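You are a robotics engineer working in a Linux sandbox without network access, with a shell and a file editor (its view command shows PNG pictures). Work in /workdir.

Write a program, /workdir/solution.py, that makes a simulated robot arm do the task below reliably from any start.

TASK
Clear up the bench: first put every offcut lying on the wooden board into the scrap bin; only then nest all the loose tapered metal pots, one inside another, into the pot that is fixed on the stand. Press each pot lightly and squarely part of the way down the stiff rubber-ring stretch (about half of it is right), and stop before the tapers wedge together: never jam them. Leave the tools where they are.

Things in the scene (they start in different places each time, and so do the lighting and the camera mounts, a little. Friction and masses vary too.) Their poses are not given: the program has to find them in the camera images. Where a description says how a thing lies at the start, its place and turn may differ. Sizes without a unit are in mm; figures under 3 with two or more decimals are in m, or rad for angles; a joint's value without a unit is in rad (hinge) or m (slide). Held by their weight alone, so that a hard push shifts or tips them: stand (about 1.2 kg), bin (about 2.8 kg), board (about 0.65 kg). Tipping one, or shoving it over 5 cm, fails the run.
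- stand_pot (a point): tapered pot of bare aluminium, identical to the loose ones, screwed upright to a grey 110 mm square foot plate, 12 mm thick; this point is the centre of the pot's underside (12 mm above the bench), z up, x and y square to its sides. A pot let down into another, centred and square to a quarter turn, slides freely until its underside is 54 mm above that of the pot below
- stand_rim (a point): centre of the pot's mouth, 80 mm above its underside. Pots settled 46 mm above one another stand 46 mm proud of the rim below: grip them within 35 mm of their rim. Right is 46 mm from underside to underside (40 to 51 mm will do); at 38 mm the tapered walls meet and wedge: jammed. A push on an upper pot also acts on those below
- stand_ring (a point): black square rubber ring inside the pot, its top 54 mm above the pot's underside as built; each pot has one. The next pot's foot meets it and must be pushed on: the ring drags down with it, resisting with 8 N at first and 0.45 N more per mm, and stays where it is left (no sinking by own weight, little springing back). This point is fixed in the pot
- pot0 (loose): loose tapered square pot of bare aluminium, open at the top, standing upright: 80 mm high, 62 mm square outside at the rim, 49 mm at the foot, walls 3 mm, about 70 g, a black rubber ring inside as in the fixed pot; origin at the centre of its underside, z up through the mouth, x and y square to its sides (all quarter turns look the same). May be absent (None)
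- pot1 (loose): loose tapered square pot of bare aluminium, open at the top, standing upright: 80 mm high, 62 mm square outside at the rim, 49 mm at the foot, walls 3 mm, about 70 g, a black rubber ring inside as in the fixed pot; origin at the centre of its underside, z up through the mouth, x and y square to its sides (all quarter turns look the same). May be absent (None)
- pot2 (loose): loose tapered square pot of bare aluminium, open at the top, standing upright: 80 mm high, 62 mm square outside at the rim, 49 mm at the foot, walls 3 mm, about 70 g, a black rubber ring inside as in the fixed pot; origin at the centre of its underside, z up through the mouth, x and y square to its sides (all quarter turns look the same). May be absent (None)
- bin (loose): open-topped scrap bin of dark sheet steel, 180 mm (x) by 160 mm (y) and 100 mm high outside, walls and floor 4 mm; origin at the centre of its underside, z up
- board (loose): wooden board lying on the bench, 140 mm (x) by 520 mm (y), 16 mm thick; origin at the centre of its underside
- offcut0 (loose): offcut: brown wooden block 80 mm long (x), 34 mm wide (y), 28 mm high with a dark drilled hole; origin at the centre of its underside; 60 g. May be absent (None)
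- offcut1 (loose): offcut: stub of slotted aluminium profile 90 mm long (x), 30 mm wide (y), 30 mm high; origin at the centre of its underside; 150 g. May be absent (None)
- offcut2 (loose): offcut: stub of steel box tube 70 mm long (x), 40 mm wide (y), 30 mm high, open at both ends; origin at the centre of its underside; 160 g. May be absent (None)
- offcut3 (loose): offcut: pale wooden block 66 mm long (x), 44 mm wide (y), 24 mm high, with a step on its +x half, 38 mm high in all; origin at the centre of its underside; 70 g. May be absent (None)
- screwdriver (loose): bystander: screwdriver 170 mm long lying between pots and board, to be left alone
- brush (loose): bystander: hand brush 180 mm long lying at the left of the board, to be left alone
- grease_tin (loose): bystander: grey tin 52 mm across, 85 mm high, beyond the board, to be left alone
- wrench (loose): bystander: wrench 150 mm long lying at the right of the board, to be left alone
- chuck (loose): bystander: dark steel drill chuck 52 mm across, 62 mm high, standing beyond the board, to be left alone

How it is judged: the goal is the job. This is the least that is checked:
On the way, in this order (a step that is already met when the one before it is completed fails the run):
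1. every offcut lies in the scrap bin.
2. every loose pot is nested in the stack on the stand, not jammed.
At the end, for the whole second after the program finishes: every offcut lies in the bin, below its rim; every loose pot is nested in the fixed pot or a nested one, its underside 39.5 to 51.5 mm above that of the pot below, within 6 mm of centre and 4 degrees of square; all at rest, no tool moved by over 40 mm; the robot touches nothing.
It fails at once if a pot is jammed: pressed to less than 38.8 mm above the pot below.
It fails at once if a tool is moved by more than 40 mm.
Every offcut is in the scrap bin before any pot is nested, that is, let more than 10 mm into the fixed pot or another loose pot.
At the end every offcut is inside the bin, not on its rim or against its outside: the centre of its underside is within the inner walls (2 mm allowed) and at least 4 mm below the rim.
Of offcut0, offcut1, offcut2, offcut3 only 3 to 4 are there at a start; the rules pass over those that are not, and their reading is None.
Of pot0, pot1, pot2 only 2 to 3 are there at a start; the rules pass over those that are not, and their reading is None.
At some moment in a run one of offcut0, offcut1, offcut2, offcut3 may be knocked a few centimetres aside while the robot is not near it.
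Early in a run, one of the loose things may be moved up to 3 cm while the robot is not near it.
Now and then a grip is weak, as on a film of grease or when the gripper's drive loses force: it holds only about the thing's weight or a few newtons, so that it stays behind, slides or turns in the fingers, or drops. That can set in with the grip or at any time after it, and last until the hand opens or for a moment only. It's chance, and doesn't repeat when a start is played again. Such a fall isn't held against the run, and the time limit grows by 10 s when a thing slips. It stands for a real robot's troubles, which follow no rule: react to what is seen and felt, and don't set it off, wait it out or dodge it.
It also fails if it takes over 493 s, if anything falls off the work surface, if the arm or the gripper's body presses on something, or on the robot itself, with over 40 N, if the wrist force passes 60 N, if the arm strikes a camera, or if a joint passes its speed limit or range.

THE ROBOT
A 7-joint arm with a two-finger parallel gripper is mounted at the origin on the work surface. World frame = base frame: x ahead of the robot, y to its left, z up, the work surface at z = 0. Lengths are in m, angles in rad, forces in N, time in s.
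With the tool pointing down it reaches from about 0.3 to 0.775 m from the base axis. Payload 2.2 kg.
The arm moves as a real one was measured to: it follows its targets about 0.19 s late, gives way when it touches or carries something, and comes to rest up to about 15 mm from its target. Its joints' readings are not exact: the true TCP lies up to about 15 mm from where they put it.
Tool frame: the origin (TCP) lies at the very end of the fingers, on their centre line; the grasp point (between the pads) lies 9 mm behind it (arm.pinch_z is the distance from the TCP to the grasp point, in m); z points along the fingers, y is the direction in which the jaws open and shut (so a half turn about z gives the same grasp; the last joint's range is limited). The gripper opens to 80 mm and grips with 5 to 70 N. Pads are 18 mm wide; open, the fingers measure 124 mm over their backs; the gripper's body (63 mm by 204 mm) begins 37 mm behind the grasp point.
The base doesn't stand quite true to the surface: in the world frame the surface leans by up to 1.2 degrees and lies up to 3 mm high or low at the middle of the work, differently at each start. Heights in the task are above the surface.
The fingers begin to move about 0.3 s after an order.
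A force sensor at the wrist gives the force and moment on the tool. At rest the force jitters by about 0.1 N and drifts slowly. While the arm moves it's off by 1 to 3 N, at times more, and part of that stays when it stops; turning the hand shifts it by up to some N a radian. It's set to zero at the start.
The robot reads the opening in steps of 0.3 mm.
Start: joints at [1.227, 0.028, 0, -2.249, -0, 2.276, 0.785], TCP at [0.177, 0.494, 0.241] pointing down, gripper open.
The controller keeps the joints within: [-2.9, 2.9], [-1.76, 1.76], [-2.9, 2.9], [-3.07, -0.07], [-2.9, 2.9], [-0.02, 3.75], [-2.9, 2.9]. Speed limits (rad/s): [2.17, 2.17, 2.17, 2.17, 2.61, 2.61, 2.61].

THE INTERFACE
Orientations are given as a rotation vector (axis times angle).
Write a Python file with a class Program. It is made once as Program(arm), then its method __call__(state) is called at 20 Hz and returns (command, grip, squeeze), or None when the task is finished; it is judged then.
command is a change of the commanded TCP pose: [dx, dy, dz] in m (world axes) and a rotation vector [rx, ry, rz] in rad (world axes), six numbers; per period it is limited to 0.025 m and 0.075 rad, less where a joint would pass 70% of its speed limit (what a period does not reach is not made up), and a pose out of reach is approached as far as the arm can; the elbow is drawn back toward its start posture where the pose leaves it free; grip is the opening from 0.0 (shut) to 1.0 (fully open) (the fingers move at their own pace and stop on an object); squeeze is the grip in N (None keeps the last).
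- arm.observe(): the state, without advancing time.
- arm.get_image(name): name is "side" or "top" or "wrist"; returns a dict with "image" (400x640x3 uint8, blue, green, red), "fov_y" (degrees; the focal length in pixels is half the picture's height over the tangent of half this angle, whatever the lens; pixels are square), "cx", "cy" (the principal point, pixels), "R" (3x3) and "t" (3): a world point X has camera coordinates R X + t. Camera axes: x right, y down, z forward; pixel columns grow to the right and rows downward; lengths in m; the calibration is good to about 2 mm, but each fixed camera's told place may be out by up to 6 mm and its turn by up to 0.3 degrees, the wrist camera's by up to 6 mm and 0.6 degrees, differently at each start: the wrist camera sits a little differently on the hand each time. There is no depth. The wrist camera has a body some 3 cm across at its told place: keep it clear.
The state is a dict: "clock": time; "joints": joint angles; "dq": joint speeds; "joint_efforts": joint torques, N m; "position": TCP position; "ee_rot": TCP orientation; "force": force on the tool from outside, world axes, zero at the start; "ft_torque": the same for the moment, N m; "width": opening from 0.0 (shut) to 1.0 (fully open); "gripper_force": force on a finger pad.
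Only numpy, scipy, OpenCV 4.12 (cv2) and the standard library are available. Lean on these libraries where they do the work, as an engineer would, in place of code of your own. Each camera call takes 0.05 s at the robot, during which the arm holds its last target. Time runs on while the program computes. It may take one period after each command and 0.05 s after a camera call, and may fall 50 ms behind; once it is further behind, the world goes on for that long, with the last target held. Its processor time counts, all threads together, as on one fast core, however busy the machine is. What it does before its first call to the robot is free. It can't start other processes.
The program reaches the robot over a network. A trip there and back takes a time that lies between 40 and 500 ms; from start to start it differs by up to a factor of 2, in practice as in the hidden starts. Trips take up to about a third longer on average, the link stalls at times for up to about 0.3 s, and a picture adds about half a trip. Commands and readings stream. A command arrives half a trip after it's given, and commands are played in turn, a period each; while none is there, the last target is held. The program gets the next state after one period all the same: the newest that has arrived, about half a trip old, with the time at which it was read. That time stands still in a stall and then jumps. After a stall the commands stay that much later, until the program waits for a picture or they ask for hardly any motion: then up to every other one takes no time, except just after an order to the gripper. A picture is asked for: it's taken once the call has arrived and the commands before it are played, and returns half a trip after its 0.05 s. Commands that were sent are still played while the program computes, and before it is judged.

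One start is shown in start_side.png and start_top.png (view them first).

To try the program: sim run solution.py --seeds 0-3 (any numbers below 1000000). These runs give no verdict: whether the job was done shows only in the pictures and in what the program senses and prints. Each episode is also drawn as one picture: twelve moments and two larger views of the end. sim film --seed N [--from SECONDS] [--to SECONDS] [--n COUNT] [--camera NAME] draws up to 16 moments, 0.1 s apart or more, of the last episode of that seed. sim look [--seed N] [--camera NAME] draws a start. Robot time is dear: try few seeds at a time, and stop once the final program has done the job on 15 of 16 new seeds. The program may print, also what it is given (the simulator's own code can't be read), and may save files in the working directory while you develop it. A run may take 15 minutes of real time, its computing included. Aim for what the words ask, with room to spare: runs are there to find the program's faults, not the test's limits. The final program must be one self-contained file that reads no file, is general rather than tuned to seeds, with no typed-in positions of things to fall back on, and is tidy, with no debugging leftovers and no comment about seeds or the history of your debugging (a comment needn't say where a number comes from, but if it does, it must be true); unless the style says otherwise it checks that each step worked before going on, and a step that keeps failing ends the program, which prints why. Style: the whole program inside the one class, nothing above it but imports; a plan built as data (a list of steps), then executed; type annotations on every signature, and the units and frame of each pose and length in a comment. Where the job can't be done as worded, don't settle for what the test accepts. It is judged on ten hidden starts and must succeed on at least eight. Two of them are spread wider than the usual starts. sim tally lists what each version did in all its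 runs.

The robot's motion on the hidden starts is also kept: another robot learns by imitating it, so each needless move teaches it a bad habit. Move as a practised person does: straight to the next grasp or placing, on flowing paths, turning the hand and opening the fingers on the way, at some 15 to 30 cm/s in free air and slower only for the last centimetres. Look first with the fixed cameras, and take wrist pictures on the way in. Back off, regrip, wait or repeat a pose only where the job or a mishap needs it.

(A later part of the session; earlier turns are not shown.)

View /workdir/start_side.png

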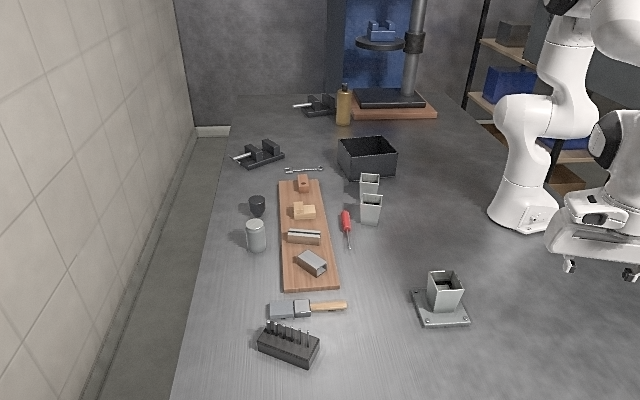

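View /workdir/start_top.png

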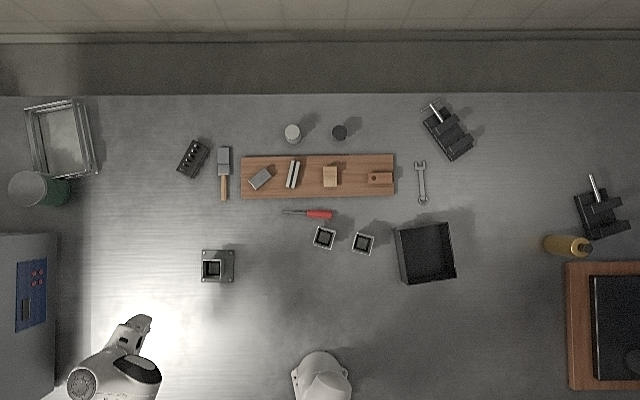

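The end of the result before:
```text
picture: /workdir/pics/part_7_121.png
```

```bash
cd /workdir; sim film --seed 121 --from 43 --to 48 --n 12 --camera side;  sim film --seed 121 --from 43.5 --to 47 --n 12 --camera wrist
```

View /workdir/pics/part_7_121.png

```text
picture: /workdir/pics/part_8_121.png
picture: /workdir/pics/part_9_121.png
```

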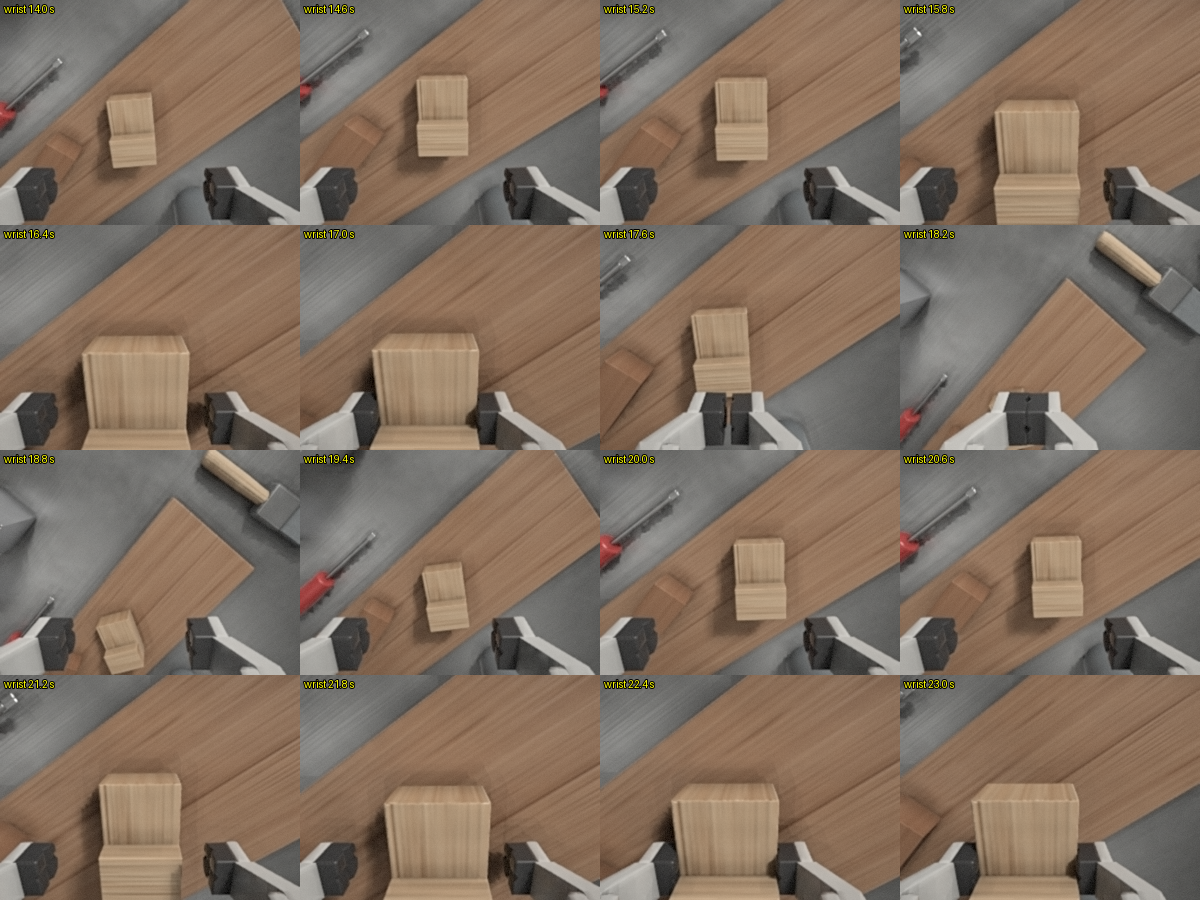

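View /workdir/pics/part_9_121.png

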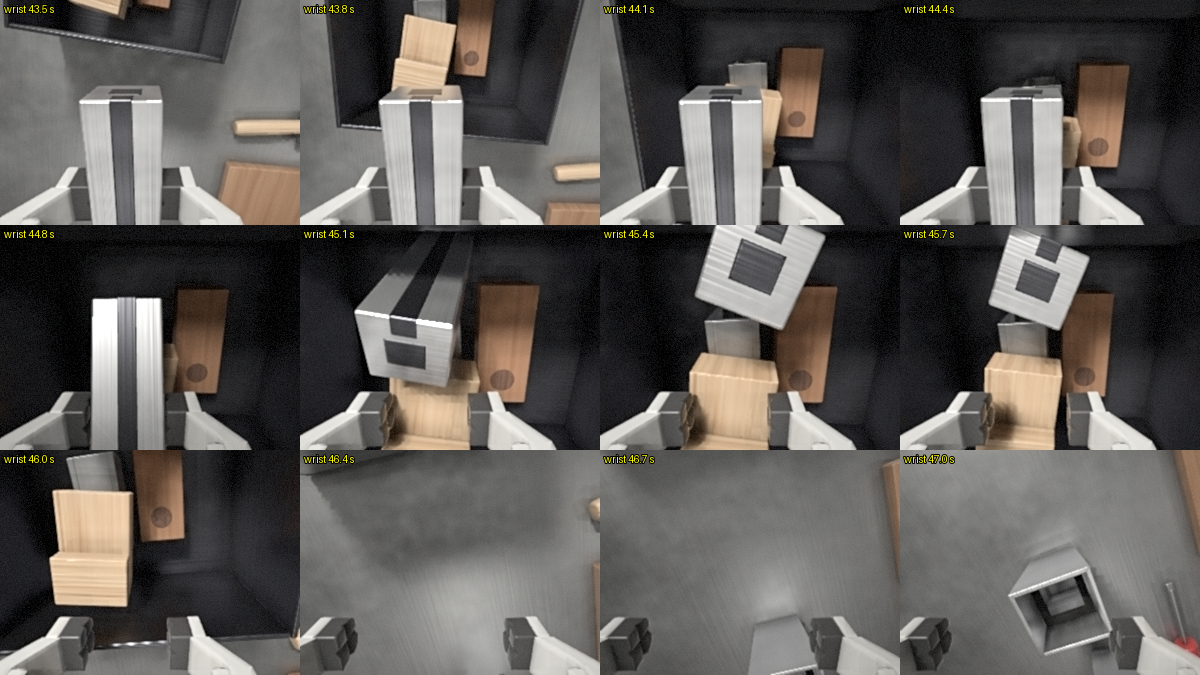

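```bash
cd /workdir; sim run solution.py --seeds 124-127
```

```text
seed 124: ran (57.33 s, 1.27 s of it while the program computed)
  peaks (forces smoothed over 0.04 s; joint_speed as a share of its limit): {'wrist_N': 13.74, 'joint_speed': 0.46}
  printed:
    Found 2 loose pots and the profile, tube, drilled block.
      1.7 s  done: survey the bench
     10.9 s  done: bin the profile
     18.3 s  done: bin the drilled block
     24.6 s  done: bin the tube
     25.1 s  done: check that the board is clear
    With pot 2 the stack has grown by 46.0 mm.
     39.4 s  done: nest pot 2
    With pot 1 the stack has grown by 46.2 mm.
     54.9 s  done: nest pot 1
     55.7 s  done: withdraw
seed 125: ran (78.95 s, 1.59 s of it while the program computed)
  peaks (forces smoothed over 0.04 s; joint_speed as a share of its limit): {'wrist_N': 13.8, 'joint_speed': 0.42}
  printed:
    Found 3 loose pots and the profile, stepped block, drilled block.
      2.0 s  done: survey the bench
     11.3 s  done: bin the stepped block
     19.3 s  done: bin the profile
     27.4 s  done: bin the drilled block
     28.0 s  done: check that the board is clear
    With pot 1 the stack has grown by 46.5 mm.
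     43.0 s  done: nest pot 1
    With pot 3 the stack has grown by 46.2 mm.
     58.5 s  done: nest pot 3
    With pot 2 the stack has grown by 48.4 mm.
     76.4 s  done: nest pot 2
     77.3 s  done: withdraw
seed 126: ran (71.2 s, 1.63 s of it while the program computed)
  peaks (forces smoothed over 0.04 s; joint_speed as a share of its limit): {'wrist_N': 12.85, 'joint_speed': 0.44}
  printed:
    Found 3 loose pots and the drilled block, profile, tube.
      1.7 s  done: survey the bench
     10.3 s  done: bin the profile
     17.5 s  done: bin the drilled block
     25.8 s  done: bin the tube
     26.2 s  done: check that the board is clear
    With pot 3 the stack has grown by 45.9 mm.
     40.1 s  done: nest pot 3
    With pot 1 the stack has grown by 45.7 mm.
     54.0 s  done: nest pot 1
    With pot 2 the stack has grown by 45.9 mm.
     68.8 s  done: nest pot 2
     69.6 s  done: withdraw
seed 127: ran (87.53 s, 1.68 s of it while the program computed)
  peaks (forces smoothed over 0.04 s; joint_speed as a share of its limit): {'wrist_N': 14.69, 'joint_speed': 0.42}
  printed:
    Found 3 loose pots and the profile, tube, drilled block, stepped block.
      2.5 s  done: survey the bench
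     11.7 s  done: bin the profile
     20.0 s  done: bin the tube
     29.0 s  done: bin the drilled block
     39.1 s  done: bin the stepped block
     40.0 s  done: check that the board is clear
    With pot 3 the stack has grown by 46.5 mm.
     54.5 s  done: nest pot 3
    With pot 2 the stack has grown by 46.0 mm.
     68.6 s  done: nest pot 2
    With pot 1 the stack has grown by 44.9 mm.
     84.9 s  done: nest pot 1
     85.7 s  done: withdraw
seed 124 drawn, picture: /workdir/pics/film_115_124.png
seed 125 drawn, picture: /workdir/pics/film_115_125.png
seed 126 drawn, picture: /workdir/pics/film_115_126.png
seed 127 drawn, picture: /workdir/pics/film_115_127.png
4 run
```

View /workdir/pics/film_115_124.png

View /workdir/pics/film_115_125.png

View /workdir/pics/film_115_126.png

View /workdir/pics/film_115_127.png

```bash
cd /workdir; md5sum solution.py; sim tally | tail -25
```

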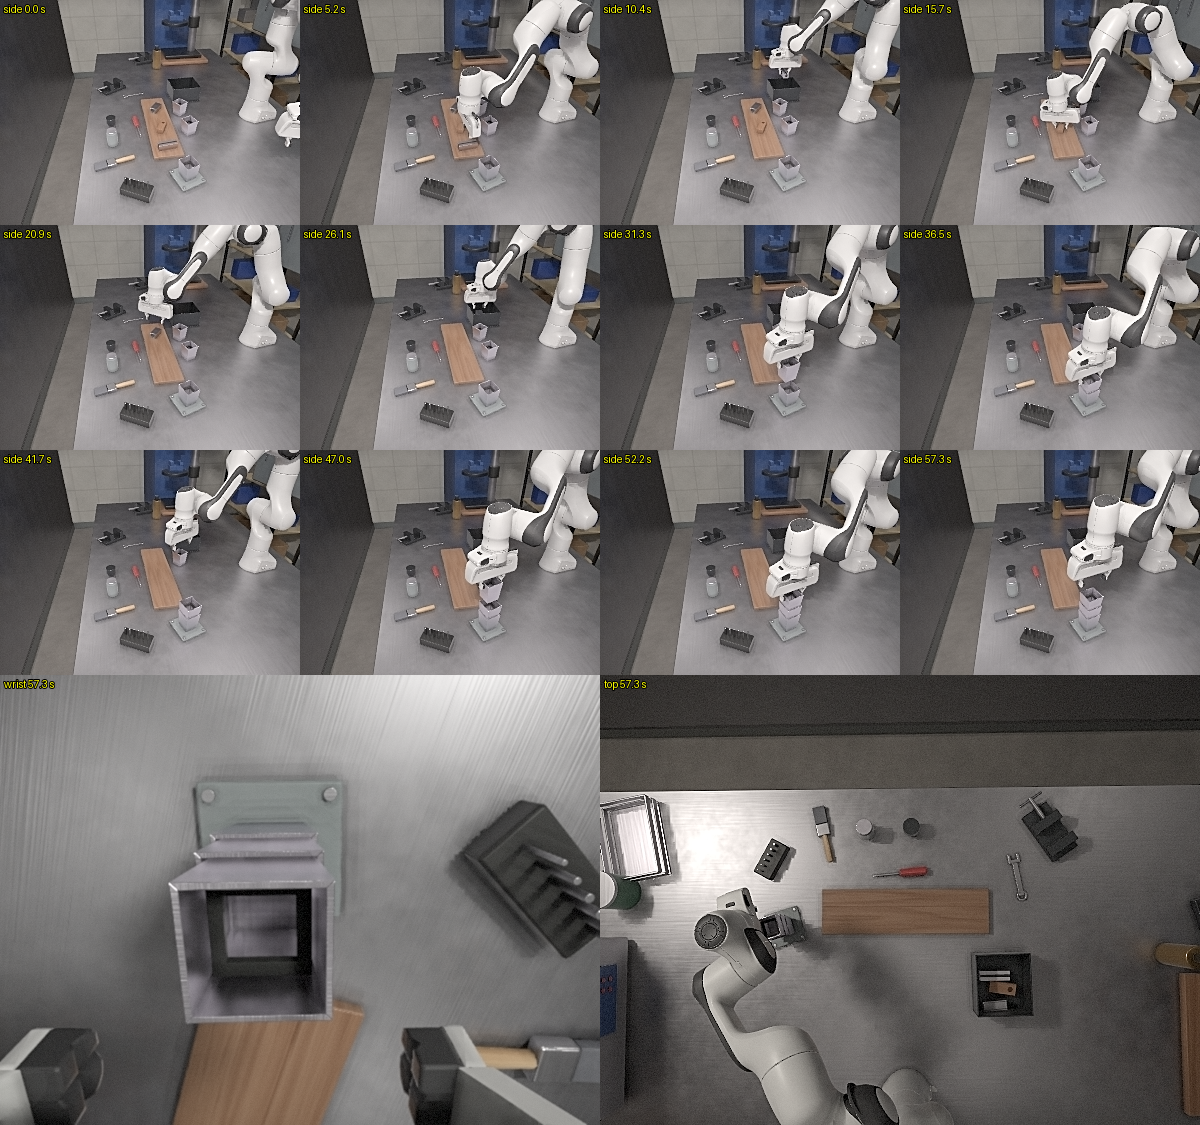

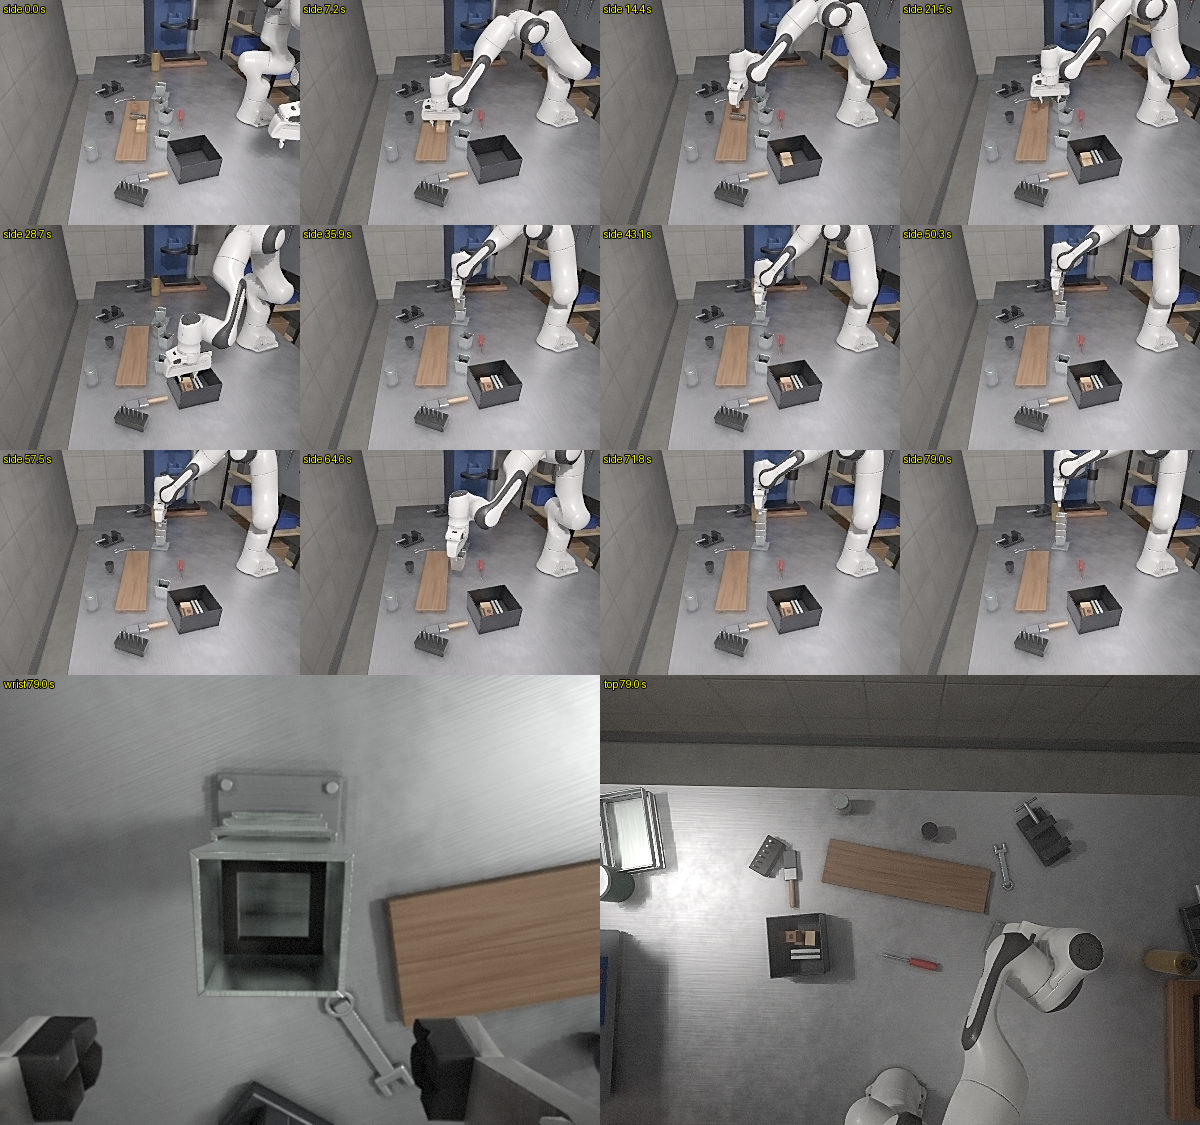

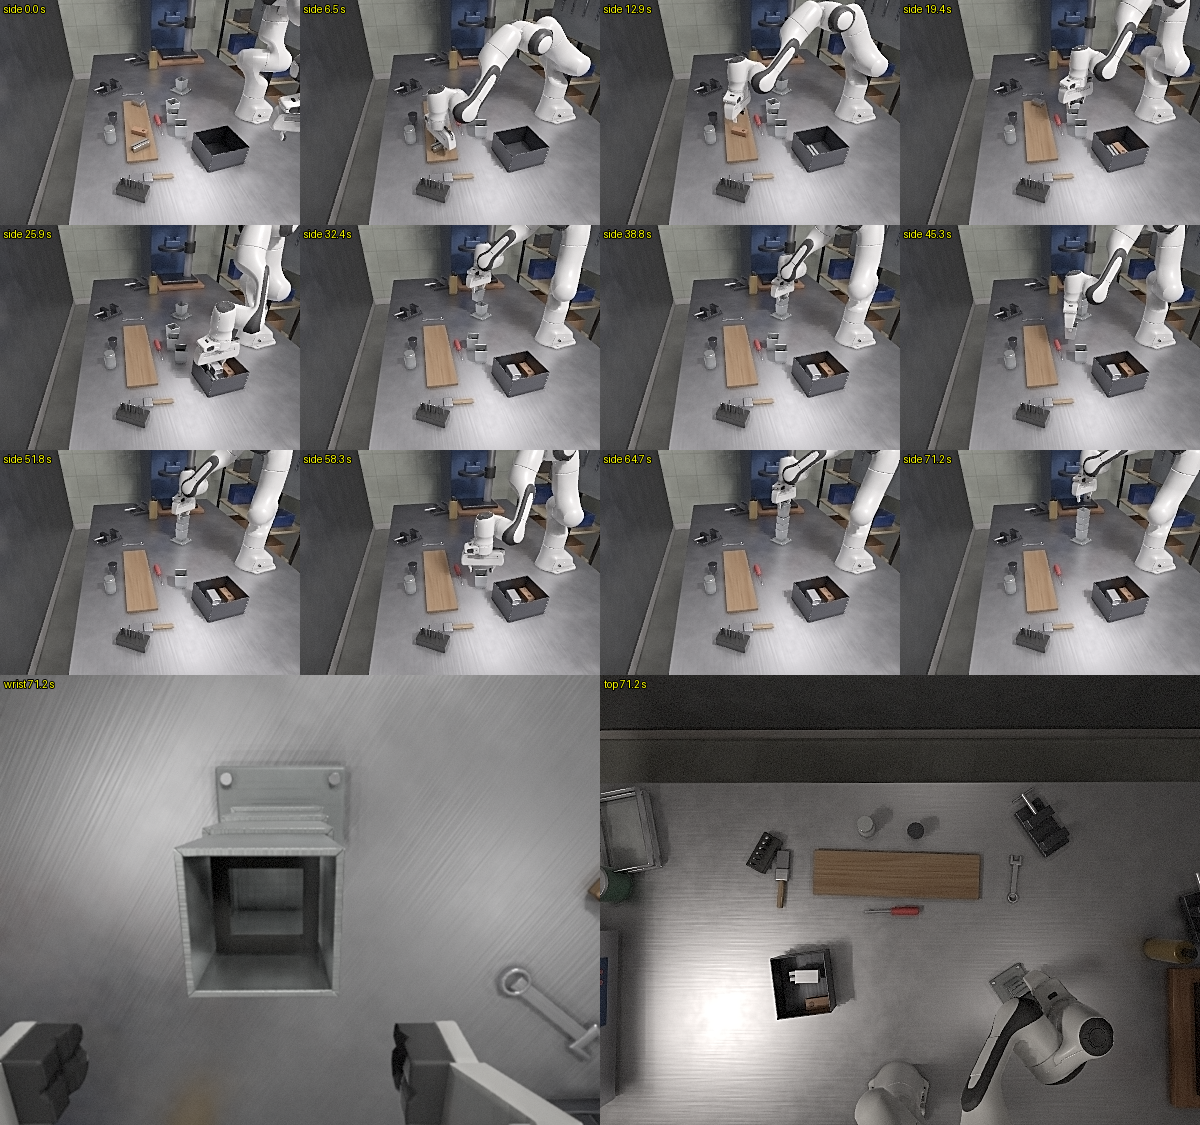

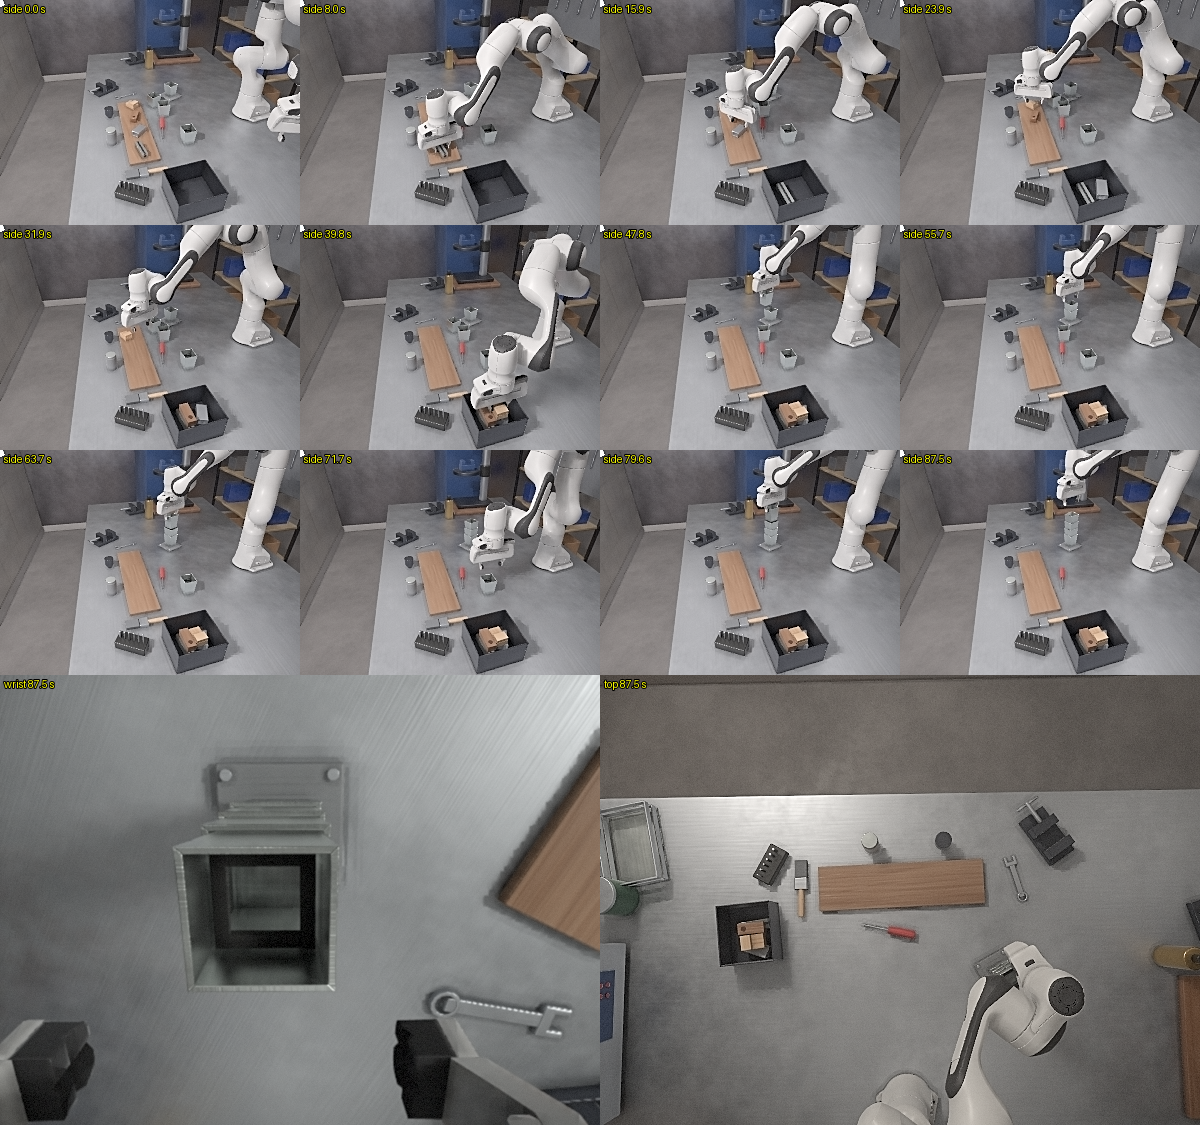

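```text
7c8b664cba4645c89445d109492966da  solution.py
versions 1-8: 54 runs
version 9, dev.py: 4 runs, on seeds 44-47; peak wrist force 27 N, highest fall 124 mm
version 10, dev.py: 4 runs, on seeds 44-47; peak wrist force 42 N, highest fall 97 mm
version 11, dev.py: 4 runs, on seeds 45,47-49; peak wrist force 15 N, highest fall 65 mm
version 12, dev.py: 4 runs, on seeds 45,47,50-51; peak wrist force 46 N, highest fall 66 mm
version 13, dev.py: 4 runs, on seeds 52-55; peak wrist force 14 N, highest fall 39 mm
version 14, dev.py: 4 runs, on seeds 53,56-58; peak wrist force 18 N, highest fall 41 mm
version 15, solution.py: 12 runs, on seeds 100-111; peak wrist force 14 N, highest fall 43 mm
version 16, dev.py: 3 runs, on seeds 100,105,111; peak wrist force 13 N, highest fall 34 mm
version 17, dev.py: 2 runs, on seeds 100,111; peak wrist force 13 N, highest fall 27 mm
version 18, dev.py: 1 runs, on seeds 111; peak wrist force 13 N, highest fall 28 mm
version 19, dev.py: 3 runs, on seeds 53,100,111; peak wrist force 14 N, highest fall 39 mm
version 20, solution.py as it stands: 16 runs, on seeds 112-127; peak wrist force 19 N, highest fall 38 mm
```

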